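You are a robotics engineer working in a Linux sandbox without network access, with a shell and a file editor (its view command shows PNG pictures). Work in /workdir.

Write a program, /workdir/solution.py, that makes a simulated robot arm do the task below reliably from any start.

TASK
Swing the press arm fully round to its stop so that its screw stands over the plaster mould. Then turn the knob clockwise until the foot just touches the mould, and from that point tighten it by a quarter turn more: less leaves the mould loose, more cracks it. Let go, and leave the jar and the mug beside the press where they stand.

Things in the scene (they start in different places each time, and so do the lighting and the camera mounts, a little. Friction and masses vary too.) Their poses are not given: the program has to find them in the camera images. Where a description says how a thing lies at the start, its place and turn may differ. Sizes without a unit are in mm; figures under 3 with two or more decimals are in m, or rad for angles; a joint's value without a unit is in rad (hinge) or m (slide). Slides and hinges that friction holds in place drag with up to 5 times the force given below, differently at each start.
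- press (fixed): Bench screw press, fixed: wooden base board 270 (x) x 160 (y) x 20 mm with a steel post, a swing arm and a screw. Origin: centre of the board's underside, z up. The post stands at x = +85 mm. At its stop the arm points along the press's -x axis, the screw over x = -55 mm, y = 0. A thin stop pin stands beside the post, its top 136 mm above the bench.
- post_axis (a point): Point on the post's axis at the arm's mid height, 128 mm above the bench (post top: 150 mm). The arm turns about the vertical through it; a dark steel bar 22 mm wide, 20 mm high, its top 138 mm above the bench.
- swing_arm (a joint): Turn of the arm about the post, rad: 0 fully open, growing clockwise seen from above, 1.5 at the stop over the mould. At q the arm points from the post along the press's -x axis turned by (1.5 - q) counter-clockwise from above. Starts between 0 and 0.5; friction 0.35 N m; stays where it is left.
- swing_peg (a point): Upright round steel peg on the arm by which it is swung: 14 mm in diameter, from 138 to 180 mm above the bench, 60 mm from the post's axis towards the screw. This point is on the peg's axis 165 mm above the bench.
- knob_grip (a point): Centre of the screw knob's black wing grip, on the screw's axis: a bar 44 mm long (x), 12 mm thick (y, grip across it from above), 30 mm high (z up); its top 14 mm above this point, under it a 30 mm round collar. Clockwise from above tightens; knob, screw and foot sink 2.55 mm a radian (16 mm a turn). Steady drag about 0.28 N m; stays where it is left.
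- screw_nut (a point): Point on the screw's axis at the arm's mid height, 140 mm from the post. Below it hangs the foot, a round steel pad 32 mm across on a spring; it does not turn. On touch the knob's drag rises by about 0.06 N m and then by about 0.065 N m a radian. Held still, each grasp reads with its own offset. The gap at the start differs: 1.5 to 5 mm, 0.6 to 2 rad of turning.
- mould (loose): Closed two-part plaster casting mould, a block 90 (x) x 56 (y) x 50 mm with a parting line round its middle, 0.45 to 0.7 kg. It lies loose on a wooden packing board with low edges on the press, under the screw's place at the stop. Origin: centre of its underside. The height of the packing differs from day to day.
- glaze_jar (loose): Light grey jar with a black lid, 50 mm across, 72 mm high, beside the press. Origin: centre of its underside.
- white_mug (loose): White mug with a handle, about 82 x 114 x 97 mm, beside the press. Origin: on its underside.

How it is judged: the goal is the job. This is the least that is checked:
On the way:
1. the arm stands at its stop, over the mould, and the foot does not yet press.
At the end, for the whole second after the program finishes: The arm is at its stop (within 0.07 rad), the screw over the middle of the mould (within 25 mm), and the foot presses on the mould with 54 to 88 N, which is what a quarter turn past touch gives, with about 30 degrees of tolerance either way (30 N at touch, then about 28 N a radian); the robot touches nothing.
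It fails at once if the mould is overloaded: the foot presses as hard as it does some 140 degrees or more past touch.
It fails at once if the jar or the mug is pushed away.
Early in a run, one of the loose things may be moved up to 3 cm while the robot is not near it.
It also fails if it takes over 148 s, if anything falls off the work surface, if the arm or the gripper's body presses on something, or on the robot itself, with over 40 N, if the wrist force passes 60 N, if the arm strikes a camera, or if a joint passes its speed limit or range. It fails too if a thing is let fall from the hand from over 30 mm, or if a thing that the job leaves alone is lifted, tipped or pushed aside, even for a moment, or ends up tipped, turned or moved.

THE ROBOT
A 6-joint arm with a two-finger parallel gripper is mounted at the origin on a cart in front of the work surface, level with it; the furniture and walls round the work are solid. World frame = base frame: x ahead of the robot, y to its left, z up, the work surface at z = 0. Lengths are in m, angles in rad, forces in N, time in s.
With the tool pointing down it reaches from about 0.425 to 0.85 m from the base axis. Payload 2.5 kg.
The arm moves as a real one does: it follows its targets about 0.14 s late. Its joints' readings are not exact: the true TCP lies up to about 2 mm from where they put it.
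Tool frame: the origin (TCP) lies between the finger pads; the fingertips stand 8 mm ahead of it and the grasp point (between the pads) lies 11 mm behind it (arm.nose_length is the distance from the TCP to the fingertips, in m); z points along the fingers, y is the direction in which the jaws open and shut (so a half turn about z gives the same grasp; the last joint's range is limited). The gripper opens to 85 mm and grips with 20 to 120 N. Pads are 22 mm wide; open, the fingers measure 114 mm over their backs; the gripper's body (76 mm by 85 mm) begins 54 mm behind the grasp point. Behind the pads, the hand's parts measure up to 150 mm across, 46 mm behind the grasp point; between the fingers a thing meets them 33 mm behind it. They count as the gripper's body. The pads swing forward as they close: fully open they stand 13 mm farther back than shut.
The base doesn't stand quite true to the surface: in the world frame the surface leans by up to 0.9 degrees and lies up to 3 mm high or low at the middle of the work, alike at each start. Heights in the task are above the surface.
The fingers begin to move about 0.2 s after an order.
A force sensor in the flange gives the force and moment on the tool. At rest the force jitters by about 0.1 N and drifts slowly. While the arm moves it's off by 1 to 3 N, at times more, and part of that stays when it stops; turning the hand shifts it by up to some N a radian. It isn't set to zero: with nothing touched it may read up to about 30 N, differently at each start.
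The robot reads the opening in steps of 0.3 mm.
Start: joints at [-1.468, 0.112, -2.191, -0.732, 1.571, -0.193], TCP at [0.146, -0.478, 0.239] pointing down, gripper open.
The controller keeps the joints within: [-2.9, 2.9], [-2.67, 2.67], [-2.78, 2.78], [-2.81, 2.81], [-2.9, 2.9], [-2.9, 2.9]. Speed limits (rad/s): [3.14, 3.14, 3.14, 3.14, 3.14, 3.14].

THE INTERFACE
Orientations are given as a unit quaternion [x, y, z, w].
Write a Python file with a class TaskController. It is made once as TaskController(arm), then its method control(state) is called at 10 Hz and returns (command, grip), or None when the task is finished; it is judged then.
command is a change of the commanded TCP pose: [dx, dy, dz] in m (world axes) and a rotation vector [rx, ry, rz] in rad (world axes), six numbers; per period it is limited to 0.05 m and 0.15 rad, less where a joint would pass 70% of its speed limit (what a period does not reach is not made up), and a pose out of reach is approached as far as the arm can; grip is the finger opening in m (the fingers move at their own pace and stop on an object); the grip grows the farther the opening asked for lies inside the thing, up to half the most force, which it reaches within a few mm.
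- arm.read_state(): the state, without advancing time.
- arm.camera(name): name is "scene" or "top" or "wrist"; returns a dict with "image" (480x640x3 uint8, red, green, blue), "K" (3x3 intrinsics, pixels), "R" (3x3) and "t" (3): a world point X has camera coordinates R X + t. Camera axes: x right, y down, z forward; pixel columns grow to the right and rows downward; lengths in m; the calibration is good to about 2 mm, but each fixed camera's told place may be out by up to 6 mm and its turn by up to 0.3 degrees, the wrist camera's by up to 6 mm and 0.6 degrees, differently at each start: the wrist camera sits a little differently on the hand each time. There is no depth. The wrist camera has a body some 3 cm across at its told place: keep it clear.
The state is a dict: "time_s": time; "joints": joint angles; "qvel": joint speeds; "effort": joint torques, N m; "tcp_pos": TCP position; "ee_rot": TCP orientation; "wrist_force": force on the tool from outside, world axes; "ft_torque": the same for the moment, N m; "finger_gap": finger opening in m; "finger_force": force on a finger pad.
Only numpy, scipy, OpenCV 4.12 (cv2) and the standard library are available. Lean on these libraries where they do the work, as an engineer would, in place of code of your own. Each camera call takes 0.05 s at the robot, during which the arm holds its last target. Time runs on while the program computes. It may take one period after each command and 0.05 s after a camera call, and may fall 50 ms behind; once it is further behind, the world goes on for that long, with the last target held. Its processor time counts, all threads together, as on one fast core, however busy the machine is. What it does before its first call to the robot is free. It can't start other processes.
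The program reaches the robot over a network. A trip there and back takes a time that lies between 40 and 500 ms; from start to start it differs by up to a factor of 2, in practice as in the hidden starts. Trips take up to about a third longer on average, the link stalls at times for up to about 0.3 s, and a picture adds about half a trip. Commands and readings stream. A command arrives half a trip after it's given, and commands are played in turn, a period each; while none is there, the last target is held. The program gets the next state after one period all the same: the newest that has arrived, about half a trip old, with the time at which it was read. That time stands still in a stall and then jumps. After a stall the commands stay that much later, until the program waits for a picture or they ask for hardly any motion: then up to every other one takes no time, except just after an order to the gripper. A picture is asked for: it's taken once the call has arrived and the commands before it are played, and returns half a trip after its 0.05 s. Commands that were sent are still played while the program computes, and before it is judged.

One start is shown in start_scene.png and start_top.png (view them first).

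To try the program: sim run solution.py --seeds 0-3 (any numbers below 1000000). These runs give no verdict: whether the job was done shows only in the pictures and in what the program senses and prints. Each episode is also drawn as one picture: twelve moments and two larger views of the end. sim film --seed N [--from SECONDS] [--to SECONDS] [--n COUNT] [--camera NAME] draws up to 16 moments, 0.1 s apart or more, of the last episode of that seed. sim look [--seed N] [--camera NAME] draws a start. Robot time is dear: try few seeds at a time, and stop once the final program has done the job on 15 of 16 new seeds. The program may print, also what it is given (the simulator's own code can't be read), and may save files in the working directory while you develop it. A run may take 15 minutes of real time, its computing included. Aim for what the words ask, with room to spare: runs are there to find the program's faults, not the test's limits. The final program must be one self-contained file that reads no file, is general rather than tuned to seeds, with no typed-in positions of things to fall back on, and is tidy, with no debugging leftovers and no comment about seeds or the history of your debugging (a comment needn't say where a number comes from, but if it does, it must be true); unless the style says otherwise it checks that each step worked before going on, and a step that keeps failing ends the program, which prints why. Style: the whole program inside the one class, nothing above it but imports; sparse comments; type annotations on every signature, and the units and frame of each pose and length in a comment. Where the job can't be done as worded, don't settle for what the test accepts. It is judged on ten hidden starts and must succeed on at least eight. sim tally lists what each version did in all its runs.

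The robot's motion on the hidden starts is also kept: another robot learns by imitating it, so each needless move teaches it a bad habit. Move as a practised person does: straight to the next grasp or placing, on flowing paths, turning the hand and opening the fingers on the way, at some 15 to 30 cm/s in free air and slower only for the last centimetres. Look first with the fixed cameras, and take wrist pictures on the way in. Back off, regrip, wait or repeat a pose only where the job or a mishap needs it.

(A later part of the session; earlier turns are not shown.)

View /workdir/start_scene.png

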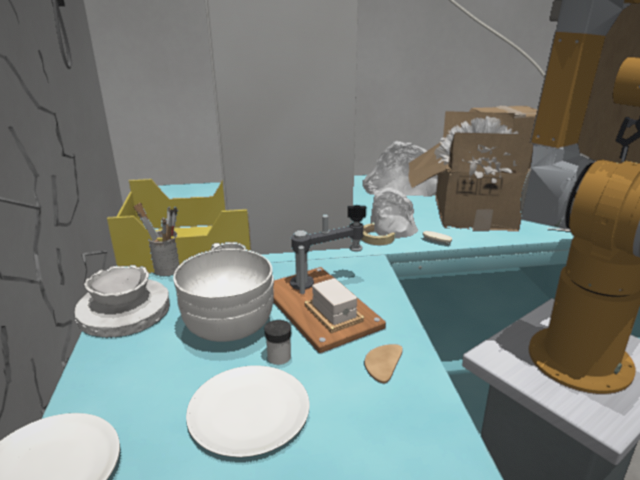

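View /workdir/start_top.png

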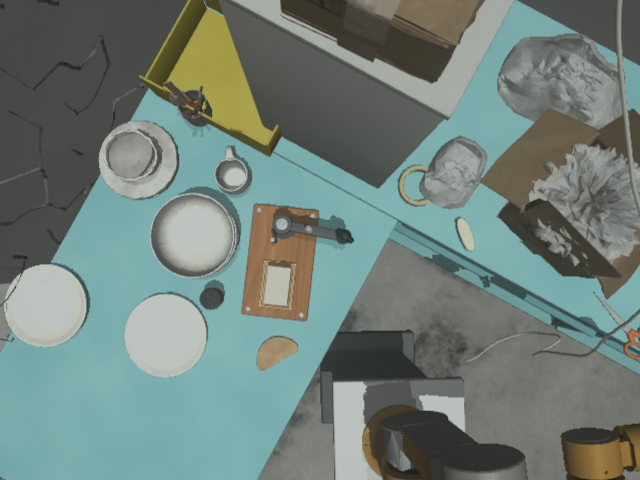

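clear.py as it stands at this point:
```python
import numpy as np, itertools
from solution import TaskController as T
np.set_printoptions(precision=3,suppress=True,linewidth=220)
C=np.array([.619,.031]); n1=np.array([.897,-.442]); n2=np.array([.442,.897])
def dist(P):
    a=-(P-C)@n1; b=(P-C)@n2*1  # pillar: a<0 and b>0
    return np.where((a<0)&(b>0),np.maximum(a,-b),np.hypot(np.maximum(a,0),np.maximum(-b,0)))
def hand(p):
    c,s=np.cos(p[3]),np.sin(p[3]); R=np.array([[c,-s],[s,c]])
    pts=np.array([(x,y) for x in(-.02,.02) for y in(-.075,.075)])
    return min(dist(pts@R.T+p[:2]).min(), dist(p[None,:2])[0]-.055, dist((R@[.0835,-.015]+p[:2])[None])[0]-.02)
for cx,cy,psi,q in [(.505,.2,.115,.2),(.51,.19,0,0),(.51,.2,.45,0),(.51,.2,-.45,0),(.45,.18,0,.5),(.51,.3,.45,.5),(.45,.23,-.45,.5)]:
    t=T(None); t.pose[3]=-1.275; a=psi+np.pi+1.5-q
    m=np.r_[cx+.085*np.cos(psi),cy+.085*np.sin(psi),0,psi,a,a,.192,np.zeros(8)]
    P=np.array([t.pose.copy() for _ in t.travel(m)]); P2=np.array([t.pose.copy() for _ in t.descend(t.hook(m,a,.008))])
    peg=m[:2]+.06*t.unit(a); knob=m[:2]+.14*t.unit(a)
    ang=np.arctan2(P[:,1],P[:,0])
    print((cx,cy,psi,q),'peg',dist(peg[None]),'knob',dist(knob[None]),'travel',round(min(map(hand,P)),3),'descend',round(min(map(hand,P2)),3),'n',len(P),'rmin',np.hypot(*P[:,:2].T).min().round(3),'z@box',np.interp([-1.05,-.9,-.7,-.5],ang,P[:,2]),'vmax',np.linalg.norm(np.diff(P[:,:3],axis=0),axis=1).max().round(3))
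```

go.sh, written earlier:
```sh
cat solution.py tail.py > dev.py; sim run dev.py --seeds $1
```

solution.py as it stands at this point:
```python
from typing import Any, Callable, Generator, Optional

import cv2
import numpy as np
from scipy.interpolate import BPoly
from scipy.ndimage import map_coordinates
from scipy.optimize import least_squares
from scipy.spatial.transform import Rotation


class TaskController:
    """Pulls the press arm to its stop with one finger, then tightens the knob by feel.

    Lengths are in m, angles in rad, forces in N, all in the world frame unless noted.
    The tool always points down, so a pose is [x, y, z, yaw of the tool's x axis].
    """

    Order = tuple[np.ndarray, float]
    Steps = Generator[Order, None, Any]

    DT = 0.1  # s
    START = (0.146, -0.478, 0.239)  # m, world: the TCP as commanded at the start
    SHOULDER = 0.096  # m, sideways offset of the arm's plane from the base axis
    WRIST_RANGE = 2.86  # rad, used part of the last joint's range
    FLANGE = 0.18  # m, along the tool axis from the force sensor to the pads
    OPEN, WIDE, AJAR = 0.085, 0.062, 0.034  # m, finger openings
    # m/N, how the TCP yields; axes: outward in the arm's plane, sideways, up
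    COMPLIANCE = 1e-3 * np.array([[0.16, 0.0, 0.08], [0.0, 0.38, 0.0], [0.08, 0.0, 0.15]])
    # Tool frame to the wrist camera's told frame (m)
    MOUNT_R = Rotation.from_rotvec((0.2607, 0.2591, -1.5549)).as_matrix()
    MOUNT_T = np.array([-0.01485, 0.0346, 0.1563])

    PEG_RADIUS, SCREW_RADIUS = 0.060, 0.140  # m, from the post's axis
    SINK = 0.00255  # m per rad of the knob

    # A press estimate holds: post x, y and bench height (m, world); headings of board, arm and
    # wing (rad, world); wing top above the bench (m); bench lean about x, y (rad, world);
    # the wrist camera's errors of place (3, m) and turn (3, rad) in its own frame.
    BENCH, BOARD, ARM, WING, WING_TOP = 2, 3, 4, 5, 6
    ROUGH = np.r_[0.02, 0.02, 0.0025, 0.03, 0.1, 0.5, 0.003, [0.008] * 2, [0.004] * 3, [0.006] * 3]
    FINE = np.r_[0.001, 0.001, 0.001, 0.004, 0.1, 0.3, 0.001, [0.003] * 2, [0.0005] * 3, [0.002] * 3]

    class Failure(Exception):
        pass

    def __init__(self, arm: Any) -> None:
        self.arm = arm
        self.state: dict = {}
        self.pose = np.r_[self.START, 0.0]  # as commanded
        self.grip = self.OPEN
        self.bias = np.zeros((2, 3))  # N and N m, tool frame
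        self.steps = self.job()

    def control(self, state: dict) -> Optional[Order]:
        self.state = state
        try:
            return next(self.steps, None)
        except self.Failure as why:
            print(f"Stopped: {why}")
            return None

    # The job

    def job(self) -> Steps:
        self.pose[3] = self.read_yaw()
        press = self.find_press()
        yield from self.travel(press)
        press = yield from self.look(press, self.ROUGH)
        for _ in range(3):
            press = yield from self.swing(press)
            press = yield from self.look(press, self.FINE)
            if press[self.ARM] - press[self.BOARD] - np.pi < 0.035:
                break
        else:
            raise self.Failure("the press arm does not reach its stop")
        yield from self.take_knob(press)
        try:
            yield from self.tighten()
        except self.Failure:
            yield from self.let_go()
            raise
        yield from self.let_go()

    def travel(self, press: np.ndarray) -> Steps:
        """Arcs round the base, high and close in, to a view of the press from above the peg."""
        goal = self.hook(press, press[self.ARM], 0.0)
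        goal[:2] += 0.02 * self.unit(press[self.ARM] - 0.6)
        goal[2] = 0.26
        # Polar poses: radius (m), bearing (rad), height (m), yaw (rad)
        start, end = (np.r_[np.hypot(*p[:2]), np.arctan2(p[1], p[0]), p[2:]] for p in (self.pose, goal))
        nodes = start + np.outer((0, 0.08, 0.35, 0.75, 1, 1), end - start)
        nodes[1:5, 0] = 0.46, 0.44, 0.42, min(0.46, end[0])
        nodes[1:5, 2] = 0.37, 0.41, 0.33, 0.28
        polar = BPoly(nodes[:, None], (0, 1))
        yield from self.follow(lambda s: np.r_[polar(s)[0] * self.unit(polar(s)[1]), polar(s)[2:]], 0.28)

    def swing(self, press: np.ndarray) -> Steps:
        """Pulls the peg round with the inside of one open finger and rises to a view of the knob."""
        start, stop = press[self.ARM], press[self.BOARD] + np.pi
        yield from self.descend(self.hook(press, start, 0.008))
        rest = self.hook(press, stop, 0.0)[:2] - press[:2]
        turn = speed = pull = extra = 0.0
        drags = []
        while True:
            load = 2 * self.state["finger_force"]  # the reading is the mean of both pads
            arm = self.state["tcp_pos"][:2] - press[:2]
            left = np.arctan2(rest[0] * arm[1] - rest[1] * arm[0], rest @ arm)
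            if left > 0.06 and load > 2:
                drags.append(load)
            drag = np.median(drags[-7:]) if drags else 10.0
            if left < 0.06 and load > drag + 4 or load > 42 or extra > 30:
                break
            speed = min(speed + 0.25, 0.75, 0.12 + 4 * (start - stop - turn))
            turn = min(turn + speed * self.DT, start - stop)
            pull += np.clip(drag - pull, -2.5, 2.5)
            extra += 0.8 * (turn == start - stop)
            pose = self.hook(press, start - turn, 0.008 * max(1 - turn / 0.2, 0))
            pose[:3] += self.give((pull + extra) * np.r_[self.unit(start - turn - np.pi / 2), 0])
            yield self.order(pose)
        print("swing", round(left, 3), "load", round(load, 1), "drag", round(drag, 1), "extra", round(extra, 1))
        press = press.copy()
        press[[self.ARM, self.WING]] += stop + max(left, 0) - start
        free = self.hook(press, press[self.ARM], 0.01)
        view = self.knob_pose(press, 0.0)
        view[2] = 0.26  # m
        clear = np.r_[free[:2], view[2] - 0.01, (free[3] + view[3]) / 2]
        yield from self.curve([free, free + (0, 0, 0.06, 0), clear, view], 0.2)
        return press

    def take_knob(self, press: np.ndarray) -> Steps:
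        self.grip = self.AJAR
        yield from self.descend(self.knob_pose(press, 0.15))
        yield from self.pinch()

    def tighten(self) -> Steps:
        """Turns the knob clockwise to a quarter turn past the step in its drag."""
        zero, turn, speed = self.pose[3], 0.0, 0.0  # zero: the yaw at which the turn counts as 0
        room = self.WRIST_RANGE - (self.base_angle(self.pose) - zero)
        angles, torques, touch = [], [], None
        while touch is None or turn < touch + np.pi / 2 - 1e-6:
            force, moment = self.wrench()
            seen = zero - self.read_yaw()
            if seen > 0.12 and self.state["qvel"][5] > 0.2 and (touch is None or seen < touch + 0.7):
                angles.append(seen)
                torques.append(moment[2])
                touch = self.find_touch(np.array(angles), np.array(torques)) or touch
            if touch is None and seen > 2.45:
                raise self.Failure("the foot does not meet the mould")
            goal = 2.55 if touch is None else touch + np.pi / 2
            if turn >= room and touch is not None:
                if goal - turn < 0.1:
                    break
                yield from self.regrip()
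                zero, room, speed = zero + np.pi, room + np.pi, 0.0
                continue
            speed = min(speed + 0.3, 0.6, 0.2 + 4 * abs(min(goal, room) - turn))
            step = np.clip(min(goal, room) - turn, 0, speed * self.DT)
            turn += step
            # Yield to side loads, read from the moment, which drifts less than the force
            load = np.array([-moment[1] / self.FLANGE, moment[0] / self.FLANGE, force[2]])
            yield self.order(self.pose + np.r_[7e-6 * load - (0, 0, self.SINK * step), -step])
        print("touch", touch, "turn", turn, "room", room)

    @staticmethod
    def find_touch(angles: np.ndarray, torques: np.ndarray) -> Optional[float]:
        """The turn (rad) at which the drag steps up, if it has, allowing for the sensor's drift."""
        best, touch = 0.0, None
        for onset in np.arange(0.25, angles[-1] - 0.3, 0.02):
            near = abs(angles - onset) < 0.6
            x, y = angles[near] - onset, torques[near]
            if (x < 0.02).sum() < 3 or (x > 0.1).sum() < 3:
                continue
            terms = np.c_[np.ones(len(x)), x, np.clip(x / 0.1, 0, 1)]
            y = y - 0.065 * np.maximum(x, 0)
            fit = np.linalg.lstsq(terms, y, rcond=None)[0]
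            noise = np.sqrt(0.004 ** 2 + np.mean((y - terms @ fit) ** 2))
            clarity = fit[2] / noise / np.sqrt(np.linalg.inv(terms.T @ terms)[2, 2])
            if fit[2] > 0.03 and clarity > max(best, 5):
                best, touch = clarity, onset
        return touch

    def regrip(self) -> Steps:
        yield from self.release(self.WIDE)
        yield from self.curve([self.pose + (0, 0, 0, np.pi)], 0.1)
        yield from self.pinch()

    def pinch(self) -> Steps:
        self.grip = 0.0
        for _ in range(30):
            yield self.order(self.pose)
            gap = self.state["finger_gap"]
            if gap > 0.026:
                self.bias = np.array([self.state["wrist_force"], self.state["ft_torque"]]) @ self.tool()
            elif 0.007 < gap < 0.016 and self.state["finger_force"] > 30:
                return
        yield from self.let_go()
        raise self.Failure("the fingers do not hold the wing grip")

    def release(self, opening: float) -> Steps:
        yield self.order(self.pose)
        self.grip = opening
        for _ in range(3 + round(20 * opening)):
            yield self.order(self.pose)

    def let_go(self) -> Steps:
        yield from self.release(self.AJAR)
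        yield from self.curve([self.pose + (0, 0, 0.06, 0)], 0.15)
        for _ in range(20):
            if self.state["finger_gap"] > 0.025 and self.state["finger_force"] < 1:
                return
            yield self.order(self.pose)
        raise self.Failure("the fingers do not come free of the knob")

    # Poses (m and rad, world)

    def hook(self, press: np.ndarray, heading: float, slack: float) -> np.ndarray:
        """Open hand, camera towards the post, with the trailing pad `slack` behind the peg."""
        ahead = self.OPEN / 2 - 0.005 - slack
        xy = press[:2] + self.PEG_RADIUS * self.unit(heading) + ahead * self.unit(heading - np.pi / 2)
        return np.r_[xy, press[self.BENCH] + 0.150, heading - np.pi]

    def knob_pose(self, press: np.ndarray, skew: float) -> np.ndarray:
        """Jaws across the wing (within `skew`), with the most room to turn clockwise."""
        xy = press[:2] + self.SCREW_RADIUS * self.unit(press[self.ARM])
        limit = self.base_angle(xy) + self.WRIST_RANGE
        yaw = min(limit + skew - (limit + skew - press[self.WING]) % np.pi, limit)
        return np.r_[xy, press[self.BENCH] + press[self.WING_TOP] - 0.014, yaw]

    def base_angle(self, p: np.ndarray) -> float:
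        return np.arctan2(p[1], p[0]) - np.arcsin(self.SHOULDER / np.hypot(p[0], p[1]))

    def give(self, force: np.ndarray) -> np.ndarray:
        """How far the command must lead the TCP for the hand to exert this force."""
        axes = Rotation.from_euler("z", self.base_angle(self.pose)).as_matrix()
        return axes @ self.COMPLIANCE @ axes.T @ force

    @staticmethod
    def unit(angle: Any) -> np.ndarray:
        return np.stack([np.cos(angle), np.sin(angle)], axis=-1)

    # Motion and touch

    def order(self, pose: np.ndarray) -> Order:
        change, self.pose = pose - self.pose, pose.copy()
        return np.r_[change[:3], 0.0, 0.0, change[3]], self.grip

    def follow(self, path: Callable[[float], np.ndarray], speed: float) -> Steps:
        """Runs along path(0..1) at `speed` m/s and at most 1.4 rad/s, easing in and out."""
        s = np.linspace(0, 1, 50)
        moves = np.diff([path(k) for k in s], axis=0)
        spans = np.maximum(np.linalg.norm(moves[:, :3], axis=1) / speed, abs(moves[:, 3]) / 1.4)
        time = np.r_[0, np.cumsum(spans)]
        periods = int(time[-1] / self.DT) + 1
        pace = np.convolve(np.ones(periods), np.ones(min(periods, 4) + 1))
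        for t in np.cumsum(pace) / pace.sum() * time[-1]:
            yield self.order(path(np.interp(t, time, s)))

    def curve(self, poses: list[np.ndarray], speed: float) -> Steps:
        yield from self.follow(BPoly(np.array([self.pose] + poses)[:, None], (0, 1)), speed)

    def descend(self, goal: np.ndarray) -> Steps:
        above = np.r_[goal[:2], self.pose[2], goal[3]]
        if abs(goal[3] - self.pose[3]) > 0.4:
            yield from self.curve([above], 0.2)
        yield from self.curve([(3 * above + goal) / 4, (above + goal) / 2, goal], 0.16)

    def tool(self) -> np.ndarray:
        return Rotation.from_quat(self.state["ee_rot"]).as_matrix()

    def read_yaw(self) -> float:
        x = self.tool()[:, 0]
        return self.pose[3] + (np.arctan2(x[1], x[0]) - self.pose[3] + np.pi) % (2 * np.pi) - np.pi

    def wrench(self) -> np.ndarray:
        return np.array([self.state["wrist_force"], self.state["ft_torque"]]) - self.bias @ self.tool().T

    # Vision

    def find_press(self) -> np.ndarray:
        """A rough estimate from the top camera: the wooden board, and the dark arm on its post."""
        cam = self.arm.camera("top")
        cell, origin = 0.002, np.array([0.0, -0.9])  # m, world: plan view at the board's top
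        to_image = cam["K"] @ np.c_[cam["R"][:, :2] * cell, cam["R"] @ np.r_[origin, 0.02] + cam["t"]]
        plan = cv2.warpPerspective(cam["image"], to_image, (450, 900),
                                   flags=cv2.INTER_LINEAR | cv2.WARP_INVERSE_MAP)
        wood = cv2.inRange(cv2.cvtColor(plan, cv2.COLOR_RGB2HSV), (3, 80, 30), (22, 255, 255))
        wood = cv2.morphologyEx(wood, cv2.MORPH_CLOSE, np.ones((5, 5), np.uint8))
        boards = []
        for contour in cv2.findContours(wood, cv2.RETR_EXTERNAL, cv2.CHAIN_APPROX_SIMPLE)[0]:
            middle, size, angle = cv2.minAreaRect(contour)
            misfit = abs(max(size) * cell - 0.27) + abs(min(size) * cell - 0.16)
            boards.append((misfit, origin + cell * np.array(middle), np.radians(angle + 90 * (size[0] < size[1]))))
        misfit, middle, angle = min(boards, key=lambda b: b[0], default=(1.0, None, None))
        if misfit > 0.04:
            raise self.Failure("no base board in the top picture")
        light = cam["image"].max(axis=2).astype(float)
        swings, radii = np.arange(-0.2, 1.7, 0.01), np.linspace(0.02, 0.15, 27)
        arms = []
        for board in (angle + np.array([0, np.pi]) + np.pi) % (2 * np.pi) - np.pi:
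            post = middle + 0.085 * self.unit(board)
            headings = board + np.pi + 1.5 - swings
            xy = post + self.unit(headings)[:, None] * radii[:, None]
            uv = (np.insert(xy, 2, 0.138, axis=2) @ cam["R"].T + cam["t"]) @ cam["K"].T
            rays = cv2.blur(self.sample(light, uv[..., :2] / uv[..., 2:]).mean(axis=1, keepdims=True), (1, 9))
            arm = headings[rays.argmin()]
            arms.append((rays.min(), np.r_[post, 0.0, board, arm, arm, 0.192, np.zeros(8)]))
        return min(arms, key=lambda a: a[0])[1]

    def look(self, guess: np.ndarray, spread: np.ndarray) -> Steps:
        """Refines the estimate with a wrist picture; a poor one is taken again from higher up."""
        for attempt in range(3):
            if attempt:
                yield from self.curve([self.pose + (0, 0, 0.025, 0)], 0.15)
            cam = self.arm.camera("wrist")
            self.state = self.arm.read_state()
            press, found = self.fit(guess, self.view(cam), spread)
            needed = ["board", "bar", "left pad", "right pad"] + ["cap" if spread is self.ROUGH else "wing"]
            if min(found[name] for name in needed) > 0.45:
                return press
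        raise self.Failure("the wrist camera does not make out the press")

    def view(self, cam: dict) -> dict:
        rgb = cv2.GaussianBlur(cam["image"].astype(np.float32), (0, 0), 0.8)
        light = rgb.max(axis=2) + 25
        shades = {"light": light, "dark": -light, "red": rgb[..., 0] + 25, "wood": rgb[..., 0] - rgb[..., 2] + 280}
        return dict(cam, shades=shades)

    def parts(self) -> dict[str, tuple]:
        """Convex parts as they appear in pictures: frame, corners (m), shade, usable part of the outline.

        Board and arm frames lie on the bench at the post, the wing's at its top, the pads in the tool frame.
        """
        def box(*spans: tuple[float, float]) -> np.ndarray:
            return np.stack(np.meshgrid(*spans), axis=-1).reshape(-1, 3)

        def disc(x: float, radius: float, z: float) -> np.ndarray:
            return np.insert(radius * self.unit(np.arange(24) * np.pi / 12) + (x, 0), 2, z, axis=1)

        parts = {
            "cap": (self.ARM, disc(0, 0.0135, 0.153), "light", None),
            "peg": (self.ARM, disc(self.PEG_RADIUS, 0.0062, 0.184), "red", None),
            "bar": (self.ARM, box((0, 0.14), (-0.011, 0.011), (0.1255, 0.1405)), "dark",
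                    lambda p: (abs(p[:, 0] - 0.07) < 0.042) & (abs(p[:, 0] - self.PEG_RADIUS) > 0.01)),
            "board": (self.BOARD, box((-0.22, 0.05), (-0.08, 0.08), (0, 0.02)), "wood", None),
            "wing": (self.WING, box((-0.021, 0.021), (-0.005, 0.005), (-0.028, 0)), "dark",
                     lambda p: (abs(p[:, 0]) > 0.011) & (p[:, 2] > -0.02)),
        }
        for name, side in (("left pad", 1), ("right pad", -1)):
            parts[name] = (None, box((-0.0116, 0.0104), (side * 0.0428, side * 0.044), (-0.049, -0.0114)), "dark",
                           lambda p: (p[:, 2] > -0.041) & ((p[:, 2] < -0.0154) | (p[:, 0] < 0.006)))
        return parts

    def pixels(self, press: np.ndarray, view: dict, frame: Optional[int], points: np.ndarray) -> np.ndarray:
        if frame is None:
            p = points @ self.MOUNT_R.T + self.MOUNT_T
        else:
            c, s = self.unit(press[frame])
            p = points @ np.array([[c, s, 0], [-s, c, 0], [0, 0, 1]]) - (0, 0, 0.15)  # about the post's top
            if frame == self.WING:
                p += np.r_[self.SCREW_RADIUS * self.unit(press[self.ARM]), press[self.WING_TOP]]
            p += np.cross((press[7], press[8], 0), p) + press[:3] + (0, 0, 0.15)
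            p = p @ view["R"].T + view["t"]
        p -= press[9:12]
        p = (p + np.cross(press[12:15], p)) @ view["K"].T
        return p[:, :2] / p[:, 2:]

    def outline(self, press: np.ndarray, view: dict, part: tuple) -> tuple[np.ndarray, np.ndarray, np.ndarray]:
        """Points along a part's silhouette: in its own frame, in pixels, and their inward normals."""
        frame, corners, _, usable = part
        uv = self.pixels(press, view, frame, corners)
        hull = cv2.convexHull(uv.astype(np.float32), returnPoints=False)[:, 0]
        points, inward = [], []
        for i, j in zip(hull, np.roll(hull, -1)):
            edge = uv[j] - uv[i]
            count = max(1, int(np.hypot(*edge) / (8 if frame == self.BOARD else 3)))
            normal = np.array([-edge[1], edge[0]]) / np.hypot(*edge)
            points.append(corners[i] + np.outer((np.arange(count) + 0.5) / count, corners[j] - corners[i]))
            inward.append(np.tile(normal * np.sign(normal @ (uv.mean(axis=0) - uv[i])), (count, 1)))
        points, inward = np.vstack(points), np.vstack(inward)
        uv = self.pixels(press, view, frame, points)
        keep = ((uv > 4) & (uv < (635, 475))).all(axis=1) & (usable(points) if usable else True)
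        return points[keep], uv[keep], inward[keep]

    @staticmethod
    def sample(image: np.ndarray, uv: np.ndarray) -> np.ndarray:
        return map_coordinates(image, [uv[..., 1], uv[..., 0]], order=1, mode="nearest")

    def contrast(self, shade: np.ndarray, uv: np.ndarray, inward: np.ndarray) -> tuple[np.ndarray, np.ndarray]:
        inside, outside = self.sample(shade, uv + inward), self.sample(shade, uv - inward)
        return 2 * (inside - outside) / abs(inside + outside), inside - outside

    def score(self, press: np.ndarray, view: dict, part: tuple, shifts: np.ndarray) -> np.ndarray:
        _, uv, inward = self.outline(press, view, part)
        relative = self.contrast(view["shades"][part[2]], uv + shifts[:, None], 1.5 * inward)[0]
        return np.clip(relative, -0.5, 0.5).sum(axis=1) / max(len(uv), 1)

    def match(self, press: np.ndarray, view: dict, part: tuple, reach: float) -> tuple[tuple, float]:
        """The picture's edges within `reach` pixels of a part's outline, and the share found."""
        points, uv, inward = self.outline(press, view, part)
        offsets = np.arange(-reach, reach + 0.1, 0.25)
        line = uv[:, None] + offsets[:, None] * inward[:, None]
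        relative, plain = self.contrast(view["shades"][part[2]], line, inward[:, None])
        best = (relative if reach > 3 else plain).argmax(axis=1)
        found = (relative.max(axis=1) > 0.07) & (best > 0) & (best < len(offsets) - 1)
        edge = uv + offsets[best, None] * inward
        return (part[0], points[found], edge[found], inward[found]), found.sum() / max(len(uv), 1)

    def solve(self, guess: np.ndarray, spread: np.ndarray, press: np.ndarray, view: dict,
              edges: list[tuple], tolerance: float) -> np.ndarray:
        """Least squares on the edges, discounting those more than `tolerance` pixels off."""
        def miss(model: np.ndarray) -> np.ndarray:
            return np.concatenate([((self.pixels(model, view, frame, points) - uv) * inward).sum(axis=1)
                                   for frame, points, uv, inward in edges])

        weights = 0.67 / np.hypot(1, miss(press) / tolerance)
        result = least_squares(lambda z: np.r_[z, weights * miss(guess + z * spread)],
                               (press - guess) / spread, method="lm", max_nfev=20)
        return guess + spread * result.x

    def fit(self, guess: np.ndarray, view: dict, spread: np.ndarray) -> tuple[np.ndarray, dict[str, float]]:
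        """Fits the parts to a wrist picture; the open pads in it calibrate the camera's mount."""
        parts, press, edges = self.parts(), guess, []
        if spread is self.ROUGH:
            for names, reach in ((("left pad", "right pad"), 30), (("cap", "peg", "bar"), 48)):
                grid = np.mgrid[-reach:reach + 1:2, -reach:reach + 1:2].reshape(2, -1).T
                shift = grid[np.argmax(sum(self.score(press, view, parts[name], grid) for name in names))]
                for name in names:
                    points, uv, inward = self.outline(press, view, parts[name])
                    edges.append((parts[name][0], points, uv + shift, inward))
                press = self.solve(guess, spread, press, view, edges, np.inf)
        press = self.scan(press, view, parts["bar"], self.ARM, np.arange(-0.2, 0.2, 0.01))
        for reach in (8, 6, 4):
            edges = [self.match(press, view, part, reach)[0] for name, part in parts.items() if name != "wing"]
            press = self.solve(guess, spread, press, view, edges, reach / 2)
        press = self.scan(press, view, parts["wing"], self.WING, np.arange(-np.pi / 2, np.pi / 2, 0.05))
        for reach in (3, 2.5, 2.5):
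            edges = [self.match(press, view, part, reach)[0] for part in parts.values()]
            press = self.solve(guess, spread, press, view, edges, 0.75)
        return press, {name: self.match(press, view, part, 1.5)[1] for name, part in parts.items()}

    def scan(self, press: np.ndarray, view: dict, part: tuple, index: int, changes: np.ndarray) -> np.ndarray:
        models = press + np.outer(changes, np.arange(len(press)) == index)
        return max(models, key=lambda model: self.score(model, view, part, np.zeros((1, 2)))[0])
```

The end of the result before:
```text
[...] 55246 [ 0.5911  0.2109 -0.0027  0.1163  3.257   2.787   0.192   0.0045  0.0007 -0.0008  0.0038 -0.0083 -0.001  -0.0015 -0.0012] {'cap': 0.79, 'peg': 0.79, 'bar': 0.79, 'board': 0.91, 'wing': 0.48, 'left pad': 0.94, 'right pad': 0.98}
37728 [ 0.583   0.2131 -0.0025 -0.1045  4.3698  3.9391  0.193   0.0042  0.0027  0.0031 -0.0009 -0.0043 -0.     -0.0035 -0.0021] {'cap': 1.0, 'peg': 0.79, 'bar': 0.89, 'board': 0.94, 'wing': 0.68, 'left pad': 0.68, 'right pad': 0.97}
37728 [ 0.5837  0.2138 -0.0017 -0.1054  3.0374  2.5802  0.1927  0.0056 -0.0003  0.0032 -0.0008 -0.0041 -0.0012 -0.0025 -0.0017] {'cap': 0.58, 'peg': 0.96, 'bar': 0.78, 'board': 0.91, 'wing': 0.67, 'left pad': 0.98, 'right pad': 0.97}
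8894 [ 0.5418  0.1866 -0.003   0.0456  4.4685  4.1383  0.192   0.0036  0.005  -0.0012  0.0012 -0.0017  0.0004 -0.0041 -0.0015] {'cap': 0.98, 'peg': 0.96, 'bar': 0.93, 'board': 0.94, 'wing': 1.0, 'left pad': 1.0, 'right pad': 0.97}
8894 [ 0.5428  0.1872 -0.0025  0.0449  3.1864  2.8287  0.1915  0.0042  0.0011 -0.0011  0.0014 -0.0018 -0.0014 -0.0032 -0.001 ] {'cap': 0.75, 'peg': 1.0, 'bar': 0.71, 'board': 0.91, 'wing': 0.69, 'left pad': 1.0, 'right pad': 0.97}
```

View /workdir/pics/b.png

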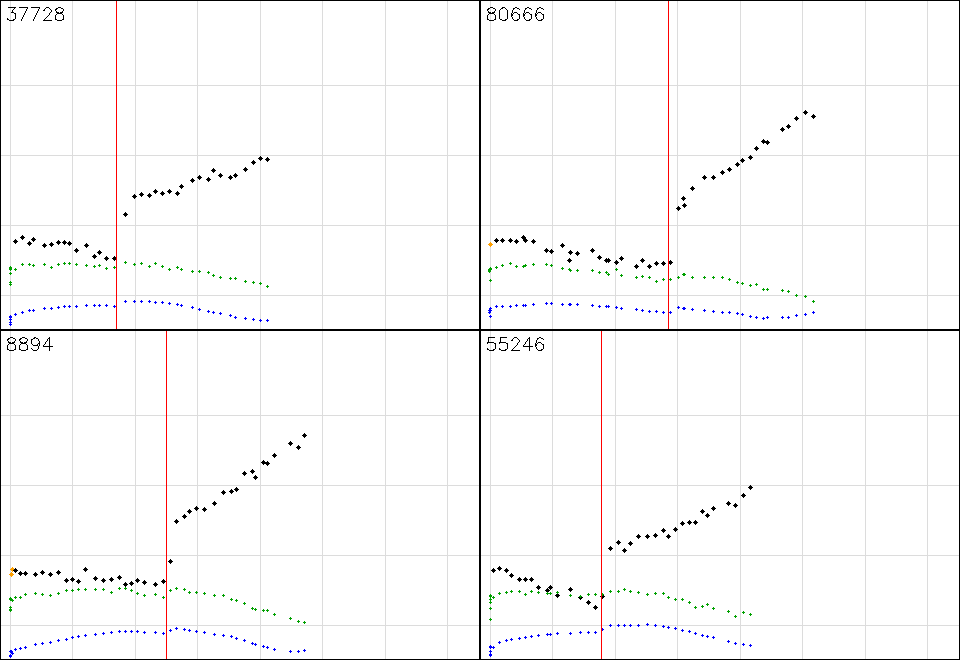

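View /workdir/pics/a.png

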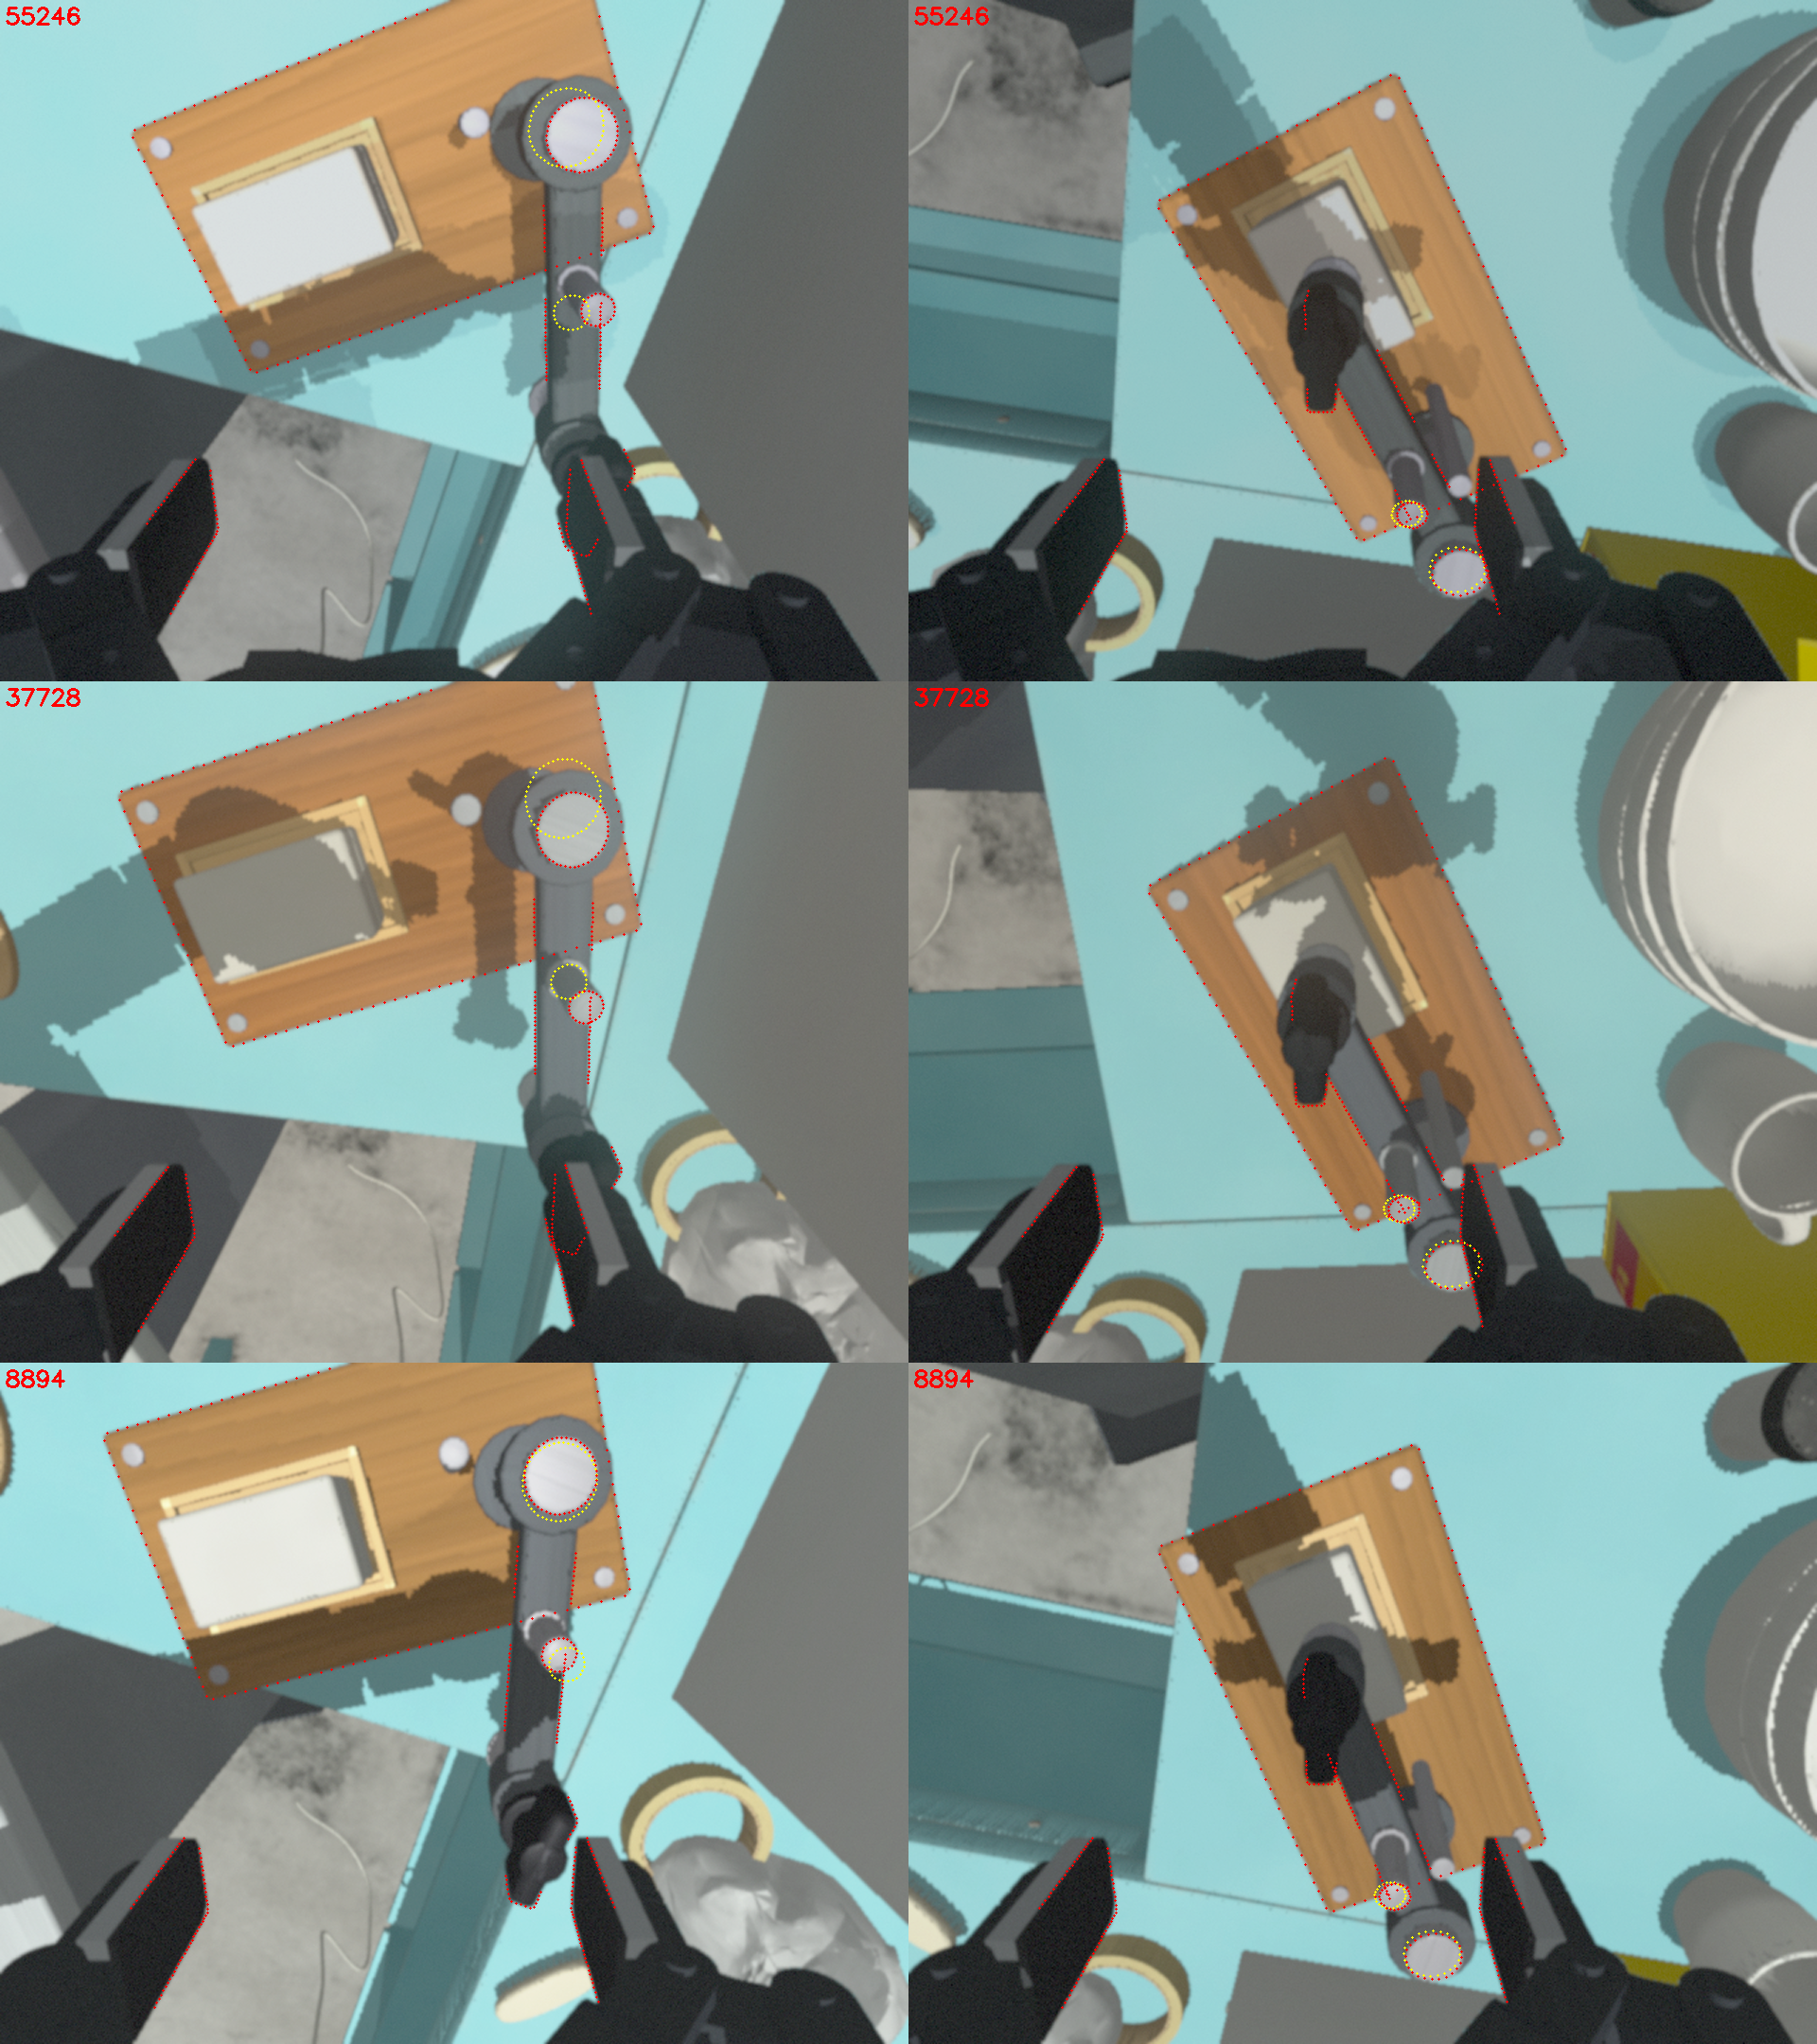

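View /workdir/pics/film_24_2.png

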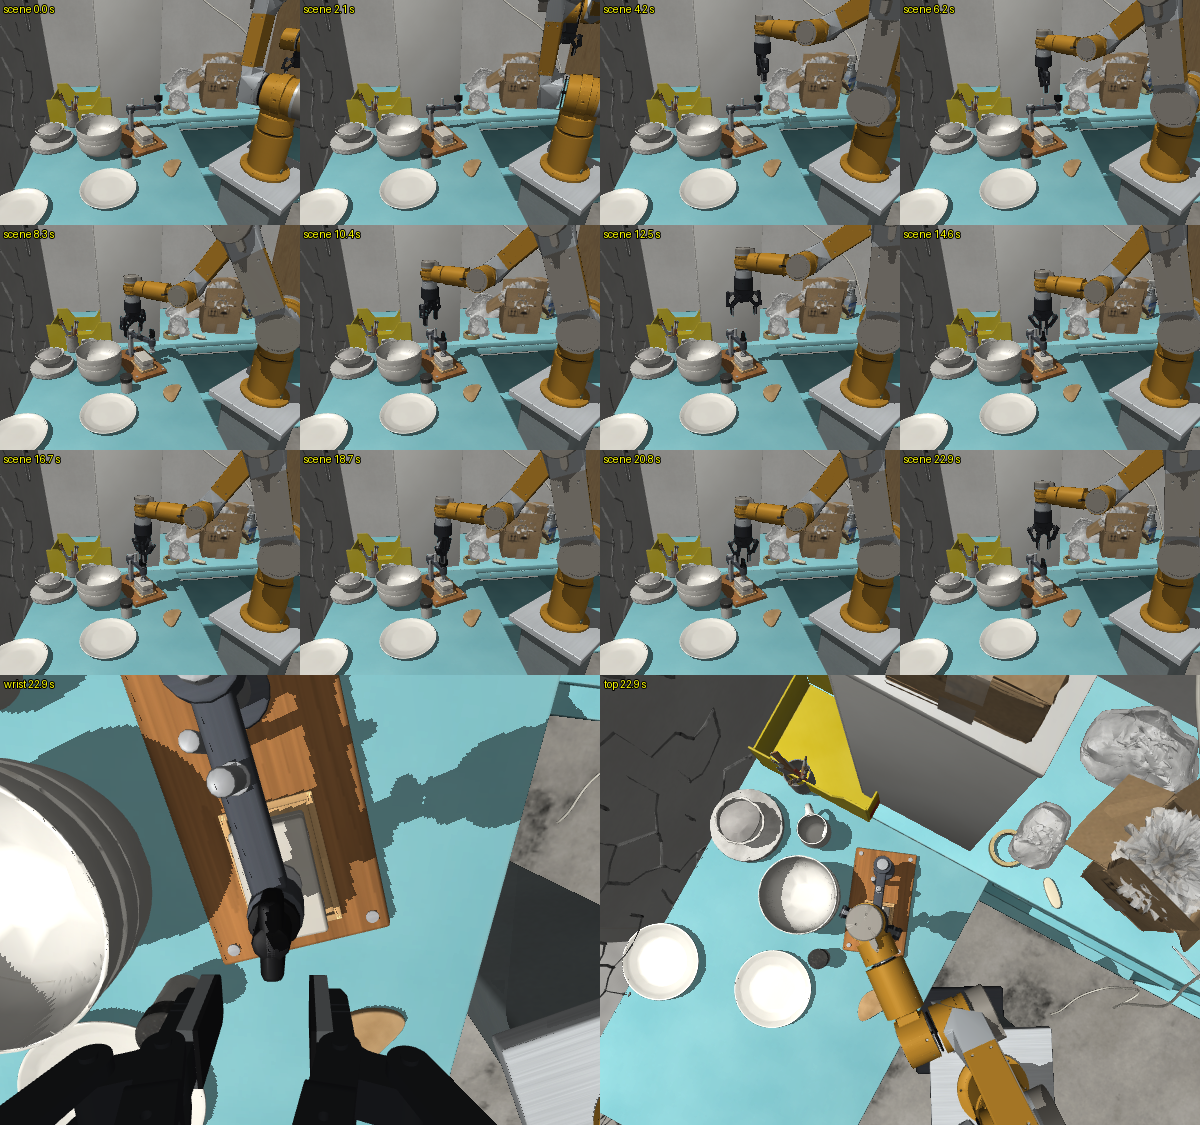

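```bash
cd /workdir; cat > comp2.py <<'E'
import pickle,sys,numpy as np
from scipy.spatial.transform import Rotation as Rot
from scipy.optimize import least_squares
np.set_printoptions(precision=3,suppress=True,linewidth=220)
logs=[pickle.load(open(f'd/l{t}.pkl','rb')) for t in (37728,80666,8894,55246)]
S=[l[0] for L in logs for l in L[::2]]
Q=np.array([s['joints'] for s in S]);P=np.array([s['tcp_pos'] for s in S])
def fk(p,q):
    q=np.atleast_2d(q); Ry=lambda a:Rot.from_euler('y',a[:,None]) 
    R1=Rot.from_euler('z',q[:,:1]); R2=R1*Ry(q[:,1]); R3=R2*Ry(-q[:,2]); R4=R3*Ry(q[:,3]); R5=R4*Rot.from_euler('z',(p[10]*(q[:,4]-np.pi/2))[:,None])
    return R1.apply([p[0],p[1],p[2]])+R2.apply([p[3],0,p[4]])+R3.apply([p[5],0,p[6]])+R4.apply([p[7],0,p[8]])+R5.apply([p[9],0,0])
r=least_squares(lambda p:(fk(np.r_[p,1],Q)-P).ravel(),[0,.1,.3,0,.5,0,.4,0,.1,.25]); p=np.r_[r.x,1]; print(p,np.abs(r.fun).max())
def J(q): return np.array([(fk(p,q+1e-5*e)-fk(p,q))[0]/1e-5 for e in np.eye(6)]).T
rows=[]
for L in logs:
    free=[l for l in L if 'descend' in l[4] and 'swing' in l[4]][2][0]
    Rf=Rot.from_quat(free['ee_rot']).as_matrix(); b=free['wrist_force']@Rf
    L=[l for l in L if l[4] and l[4][-1]=='swing']
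    Y=np.array([l[2] for l in L]);Pc=np.array([l[1] for l in L])
    for st,_,y,g,n,w in L:
        R=Rot.from_quat(st['ee_rot']).as_matrix(); yr=np.arctan2(R[1,0],R[0,0]); q=st['joints']
        if yr>Y[3] or yr<Y[-1]+.06: continue
        d=st['tcp_pos']-np.array([np.interp(-yr,-Y,Pc[:,k]) for k in range(3)])
        pitch=q[1]-q[2]+q[3]-np.pi/2; Jq=J(q)
        A=np.vstack([Jq[:,:5],[0,1,-1,1,0],[0,0,0,0,1]]); dq=np.linalg.solve(A,np.r_[d,pitch,q[4]-np.pi/2])
        F=st['wrist_force']-R@b; off=R@[0,.04,-.02]
        Rz=Rot.from_euler('z',q[0]).as_matrix(); ax=np.array([[0,0,1],Rz[:,1],-Rz[:,1],Rz[:,1],Rz[:,0]])
        tau=Jq[:,:5].T@F+ax@np.cross(off,F); rows.append((tau,dq,q))
T=np.array([r[0] for r in rows]);D=np.array([r[1] for r in rows]); k=[]
for j in range(5):
    c=np.polyfit(T[:,j],D[:,j],1); k.append(c[0]); print(j,c*1e3,np.corrcoef(T[:,j],D[:,j])[0,1],T[:,j].std())
for _,_,q in rows[::20]:
    Jq=Rot.from_euler('z',q[0]).as_matrix().T@J(q)[:,:5]; print(np.hypot(*fk(p,q)[0,:2]),(Jq@np.diag(k)@Jq.T*1e3).ravel())
E
python3 comp2.py
```

```text
[-0.     0.096  0.314 -0.     0.354 -0.     0.302 -0.     0.227  0.225  1.   ] 2.0160412228520386e-10
0 [ 0.516 -1.545] 0.6494028182170436 1.4379220193934732
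1 [ 0.573 -1.594] 0.6864637294961922 1.971991288930639
2 [ 1.24  -1.359] 0.9268398413123476 2.6350661951374534
3 [-0.268 -0.663] -0.3386705635096457 0.861227308787246
4 [4.367 0.312] 0.9337646085656804 0.7770480907273138
0.5504066506766077 [ 0.296 -0.026  0.268 -0.026  0.373 -0.002  0.268 -0.002  0.336]
0.5700281769390667 [ 0.289 -0.027  0.272 -0.027  0.384 -0.003  0.272 -0.003  0.359]
0.5206815973064857 [ 0.306 -0.024  0.26  -0.024  0.356 -0.004  0.26  -0.004  0.306]
```

```bash
cd /workdir; python3 - <<'E'
s=open('solution.py').read()
def rep(a,b):
    global s
    assert a in s,a
    s=s.replace(a,b)
rep("[[0.16, 0.0, 0.08], [0.0, 0.38, 0.0], [0.08, 0.0, 0.15]]","[[0.27, 0.0, 0.23], [0.0, 0.42, 0.0], [0.23, 0.0, 0.32]]")
rep("""        goal[:2] += 0.02 * self.unit(press[self.ARM] - 0.6)
        goal[2] = 0.26
""","""        goal += np.r_[0.03 * self.unit(press[self.ARM]), 0.125, 0.25]  # the knob shows between the fingers
""")
rep("0.37, 0.41, 0.33, 0.28","0.37, 0.41, 0.33, 0.29")
rep("self.OPEN / 2 - 0.005 - slack","self.OPEN / 2 - 0.0065 - slack")
rep("if left < 0.06 and load > drag + 4 or load > 42 or extra > 30:","if left < 0.05 and load > drag + 3 or load > 40 or extra > 25:")
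rep("""            pull += np.clip(drag - pull, -2.5, 2.5)
            extra += 0.8 * (turn == start - stop)
""","""            if turn > 0.14:
                pull += np.clip(drag - pull, -4, 4)
            if turn == start - stop and (extra < 3 or self.read_yaw() - self.pose[3] < 0.02):
                extra += 0.6
""")
rep("0.008 * max(1 - turn / 0.2, 0)","0.008 * max(1 - turn / 0.15, 0)")
rep("abs(goal[3] - self.pose[3]) > 0.4","abs(goal[3] - self.pose[3]) > 0.5")
rep("""            needed = ["board", "bar", "left pad", "right pad"] + ["cap" if spread is self.ROUGH else "wing"]
            if min(found[name] for name in needed) > 0.45:
""","""            needed = {"cap": 0.6, "left pad": 0.5, "right pad": 0.5} if spread is self.ROUGH else {"wing": 0.3}
            if all(found[name] > share for name, share in dict(needed, board=0.6, bar=0.45).items()):
""")
open('solution.py','w').write(s)
E
python3 clear.py; sh go.sh 2,5-7 || sh go.sh 5-7
```

```text
(0.505, 0.2, 0.115, 0.2) peg [0.088] knob [0.064] travel 0.039 descend 0.037 n 33 rmin 0.445 z@box [0.332 0.351 0.357 0.353] vmax 0.027
(0.51, 0.19, 0, 0) peg [0.069] knob [0.039] travel 0.019 descend 0.018 n 32 rmin 0.446 z@box [0.333 0.352 0.357 0.351] vmax 0.028
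(0.51, 0.2, 0.45, 0) peg [0.076] knob [0.016] travel 0.022 descend 0.024 n 34 rmin 0.447 z@box [0.332 0.351 0.357 0.353] vmax 0.028
(0.51, 0.2, -0.45, 0) peg [0.091] knob [0.103] travel 0.052 descend 0.043 n 32 rmin 0.444 z@box [0.333 0.351 0.357 0.352] vmax 0.027
(0.45, 0.18, 0, 0.5) peg [0.148] knob [0.163] travel 0.082 descend 0.099 n 32 rmin 0.442 z@box [0.331 0.35  0.357 0.353] vmax 0.027
(0.51, 0.3, 0.45, 0.5) peg [0.145] knob [0.118] travel 0.078 descend 0.093 n 37 rmin 0.447 z@box [0.327 0.347 0.357 0.356] vmax 0.028
(0.45, 0.23, -0.45, 0.5) peg [0.187] knob [0.23] travel 0.071 descend 0.133 n 33 rmin 0.442 z@box [0.328 0.348 0.357 0.355] vmax 0.028
seed 2: ran (24.7 s, 0.78 s of it while the program computed)
  peaks (forces smoothed over 0.04 s; joint_speed as a share of its limit): {'wrist_N': 27.29, 'joint_speed': 0.43}
  printed:
    tag 80666
    fit [ 0.571   0.2628  0.0002 -0.1654  4.3073  3.6469  0.192   0.0019  0.0084 -0.0013 -0.0025 -0.0063  0.0004  0.0001  0.0034] {'cap': 0.12, 'peg': 1.0, 'bar': 0.58, 'board': 0.38, 'wing': 0.62, 'left pad': 0.95, 'right pad': 0.97}
    fit [ 0.5733  0.261  -0.0007 -0.1664  4.2752  4.0001  0.1931  0.0028 -0.0019 -0.0009 -0.0026 -0.0062  0.001   0.0028  0.0033] {'cap': 0.74, 'peg': 1.0, 'bar': 0.88, 'board': 0.95, 'wing': 0.46, 'left pad': 1.0, 'right pad': 0.97}
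    swing 0.011 load 21.3 drag 18.2 extra 3.0
    fit [ 0.5738  0.2611 -0.001  -0.1643  2.9798  2.587   0.1925  0.0033 -0.0028 -0.0009 -0.0026 -0.0062  0.0008  0.0034  0.0034] {'cap': 0.83, 'peg': 1.0, 'bar': 0.75, 'board': 0.92, 'wing': 0.56, 'left pad': 1.0, 'right pad': 0.98}
    touch 1.450000000000001 turn 3.0207963267948976 room 5.055638419207217
seed 5: ran (23.67 s, 0.51 s of it while the program computed)
  peaks (forces smoothed over 0.04 s; joint_speed as a share of its limit): {'wrist_N': 30.24, 'joint_speed': 0.44}
  printed:
    tag 2675
    fit [ 0.5577  0.2613 -0.003   0.2562  4.4897  4.3268  0.1928  0.0042  0.0041 -0.0022  0.006  -0.0056  0.0031 -0.0013  0.0028] {'cap': 1.0, 'peg': 0.54, 'bar': 0.95, 'board': 0.9, 'wing': 0.81, 'left pad': 0.95, 'right pad': 0.97}
    swing 0.001 load 22.5 drag 19.1 extra 8.4
    fit [ 0.556   0.2619 -0.0028  0.2547  3.3966  3.2293  0.1929  0.0039  0.0052 -0.0022  0.0061 -0.0057  0.002  -0.0014  0.003 ] {'cap': 1.0, 'peg': 1.0, 'bar': 0.91, 'board': 0.98, 'wing': 0.65, 'left pad': 0.96, 'right pad': 0.97}
    Stopped: the foot does not meet the mould
seed 6: ran (26.6 s, 0.47 s of it while the program computed)
  peaks (forces smoothed over 0.04 s; joint_speed as a share of its limit): {'wrist_N': 27.33, 'joint_speed': 0.43}
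  printed:
    tag 97100
    fit [ 0.5879  0.3294 -0.0025  0.4549  4.6091  4.4641  0.1927  0.0023  0.0038 -0.0024  0.0002  0.0001 -0.0001 -0.0016 -0.0034] {'cap': 1.0, 'peg': 1.0, 'bar': 0.94, 'board': 0.87, 'wing': 0.96, 'left pad': 1.0, 'right pad': 0.97}
    swing 0.002 load 21.6 drag 17.8 extra 11.4
    fit [ 0.5868  0.33   -0.0024  0.4539  3.5957  3.4422  0.1928  0.004   0.0051 -0.0025  0.0002 -0.0001 -0.0007 -0.0025 -0.0037] {'cap': 1.0, 'peg': 1.0, 'bar': 0.88, 'board': 0.85, 'wing': 0.67, 'left pad': 1.0, 'right pad': 0.97}
    touch 1.370000000000001 turn 2.9407963267948976 room 5.955589475935678
seed 7: ran (23.39 s, 0.48 s of it while the program computed)
  peaks (forces smoothed over 0.04 s; joint_speed as a share of its limit): {'wrist_N': 14.37, 'joint_speed': 0.43}
  printed:
    tag 10550
    fit [ 0.5837  0.1964 -0.0031 -0.3717  4.1421  3.8909  0.1926  0.0029  0.0035  0.0012  0.001  -0.0032 -0.0006  0.0002 -0.0017] {'cap': 1.0, 'peg': 0.62, 'bar': 0.95, 'board': 0.9, 'wing': 1.0, 'left pad': 1.0, 'right pad': 0.97}
    swing -0.003 load 11.2 drag 8.0 extra 7.8
    fit [ 0.5852  0.197  -0.0023 -0.3719  2.7695  2.5069  0.1921  0.0033 -0.0006  0.0014  0.0013 -0.003  -0.0025  0.0019 -0.0019] {'cap': 0.79, 'peg': 1.0, 'bar': 0.7, 'board': 0.9, 'wing': 0.52, 'left pad': 1.0, 'right pad': 0.97}
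    touch 1.7100000000000013 turn 3.280796326794898 room 5.0542735667334355
seed 2 drawn, picture: /workdir/pics/film_28_2.png
seed 5 drawn, picture: /workdir/pics/film_28_5.png
seed 6 drawn, picture: /workdir/pics/film_28_6.png
seed 7 drawn, picture: /workdir/pics/film_28_7.png
4 run
```

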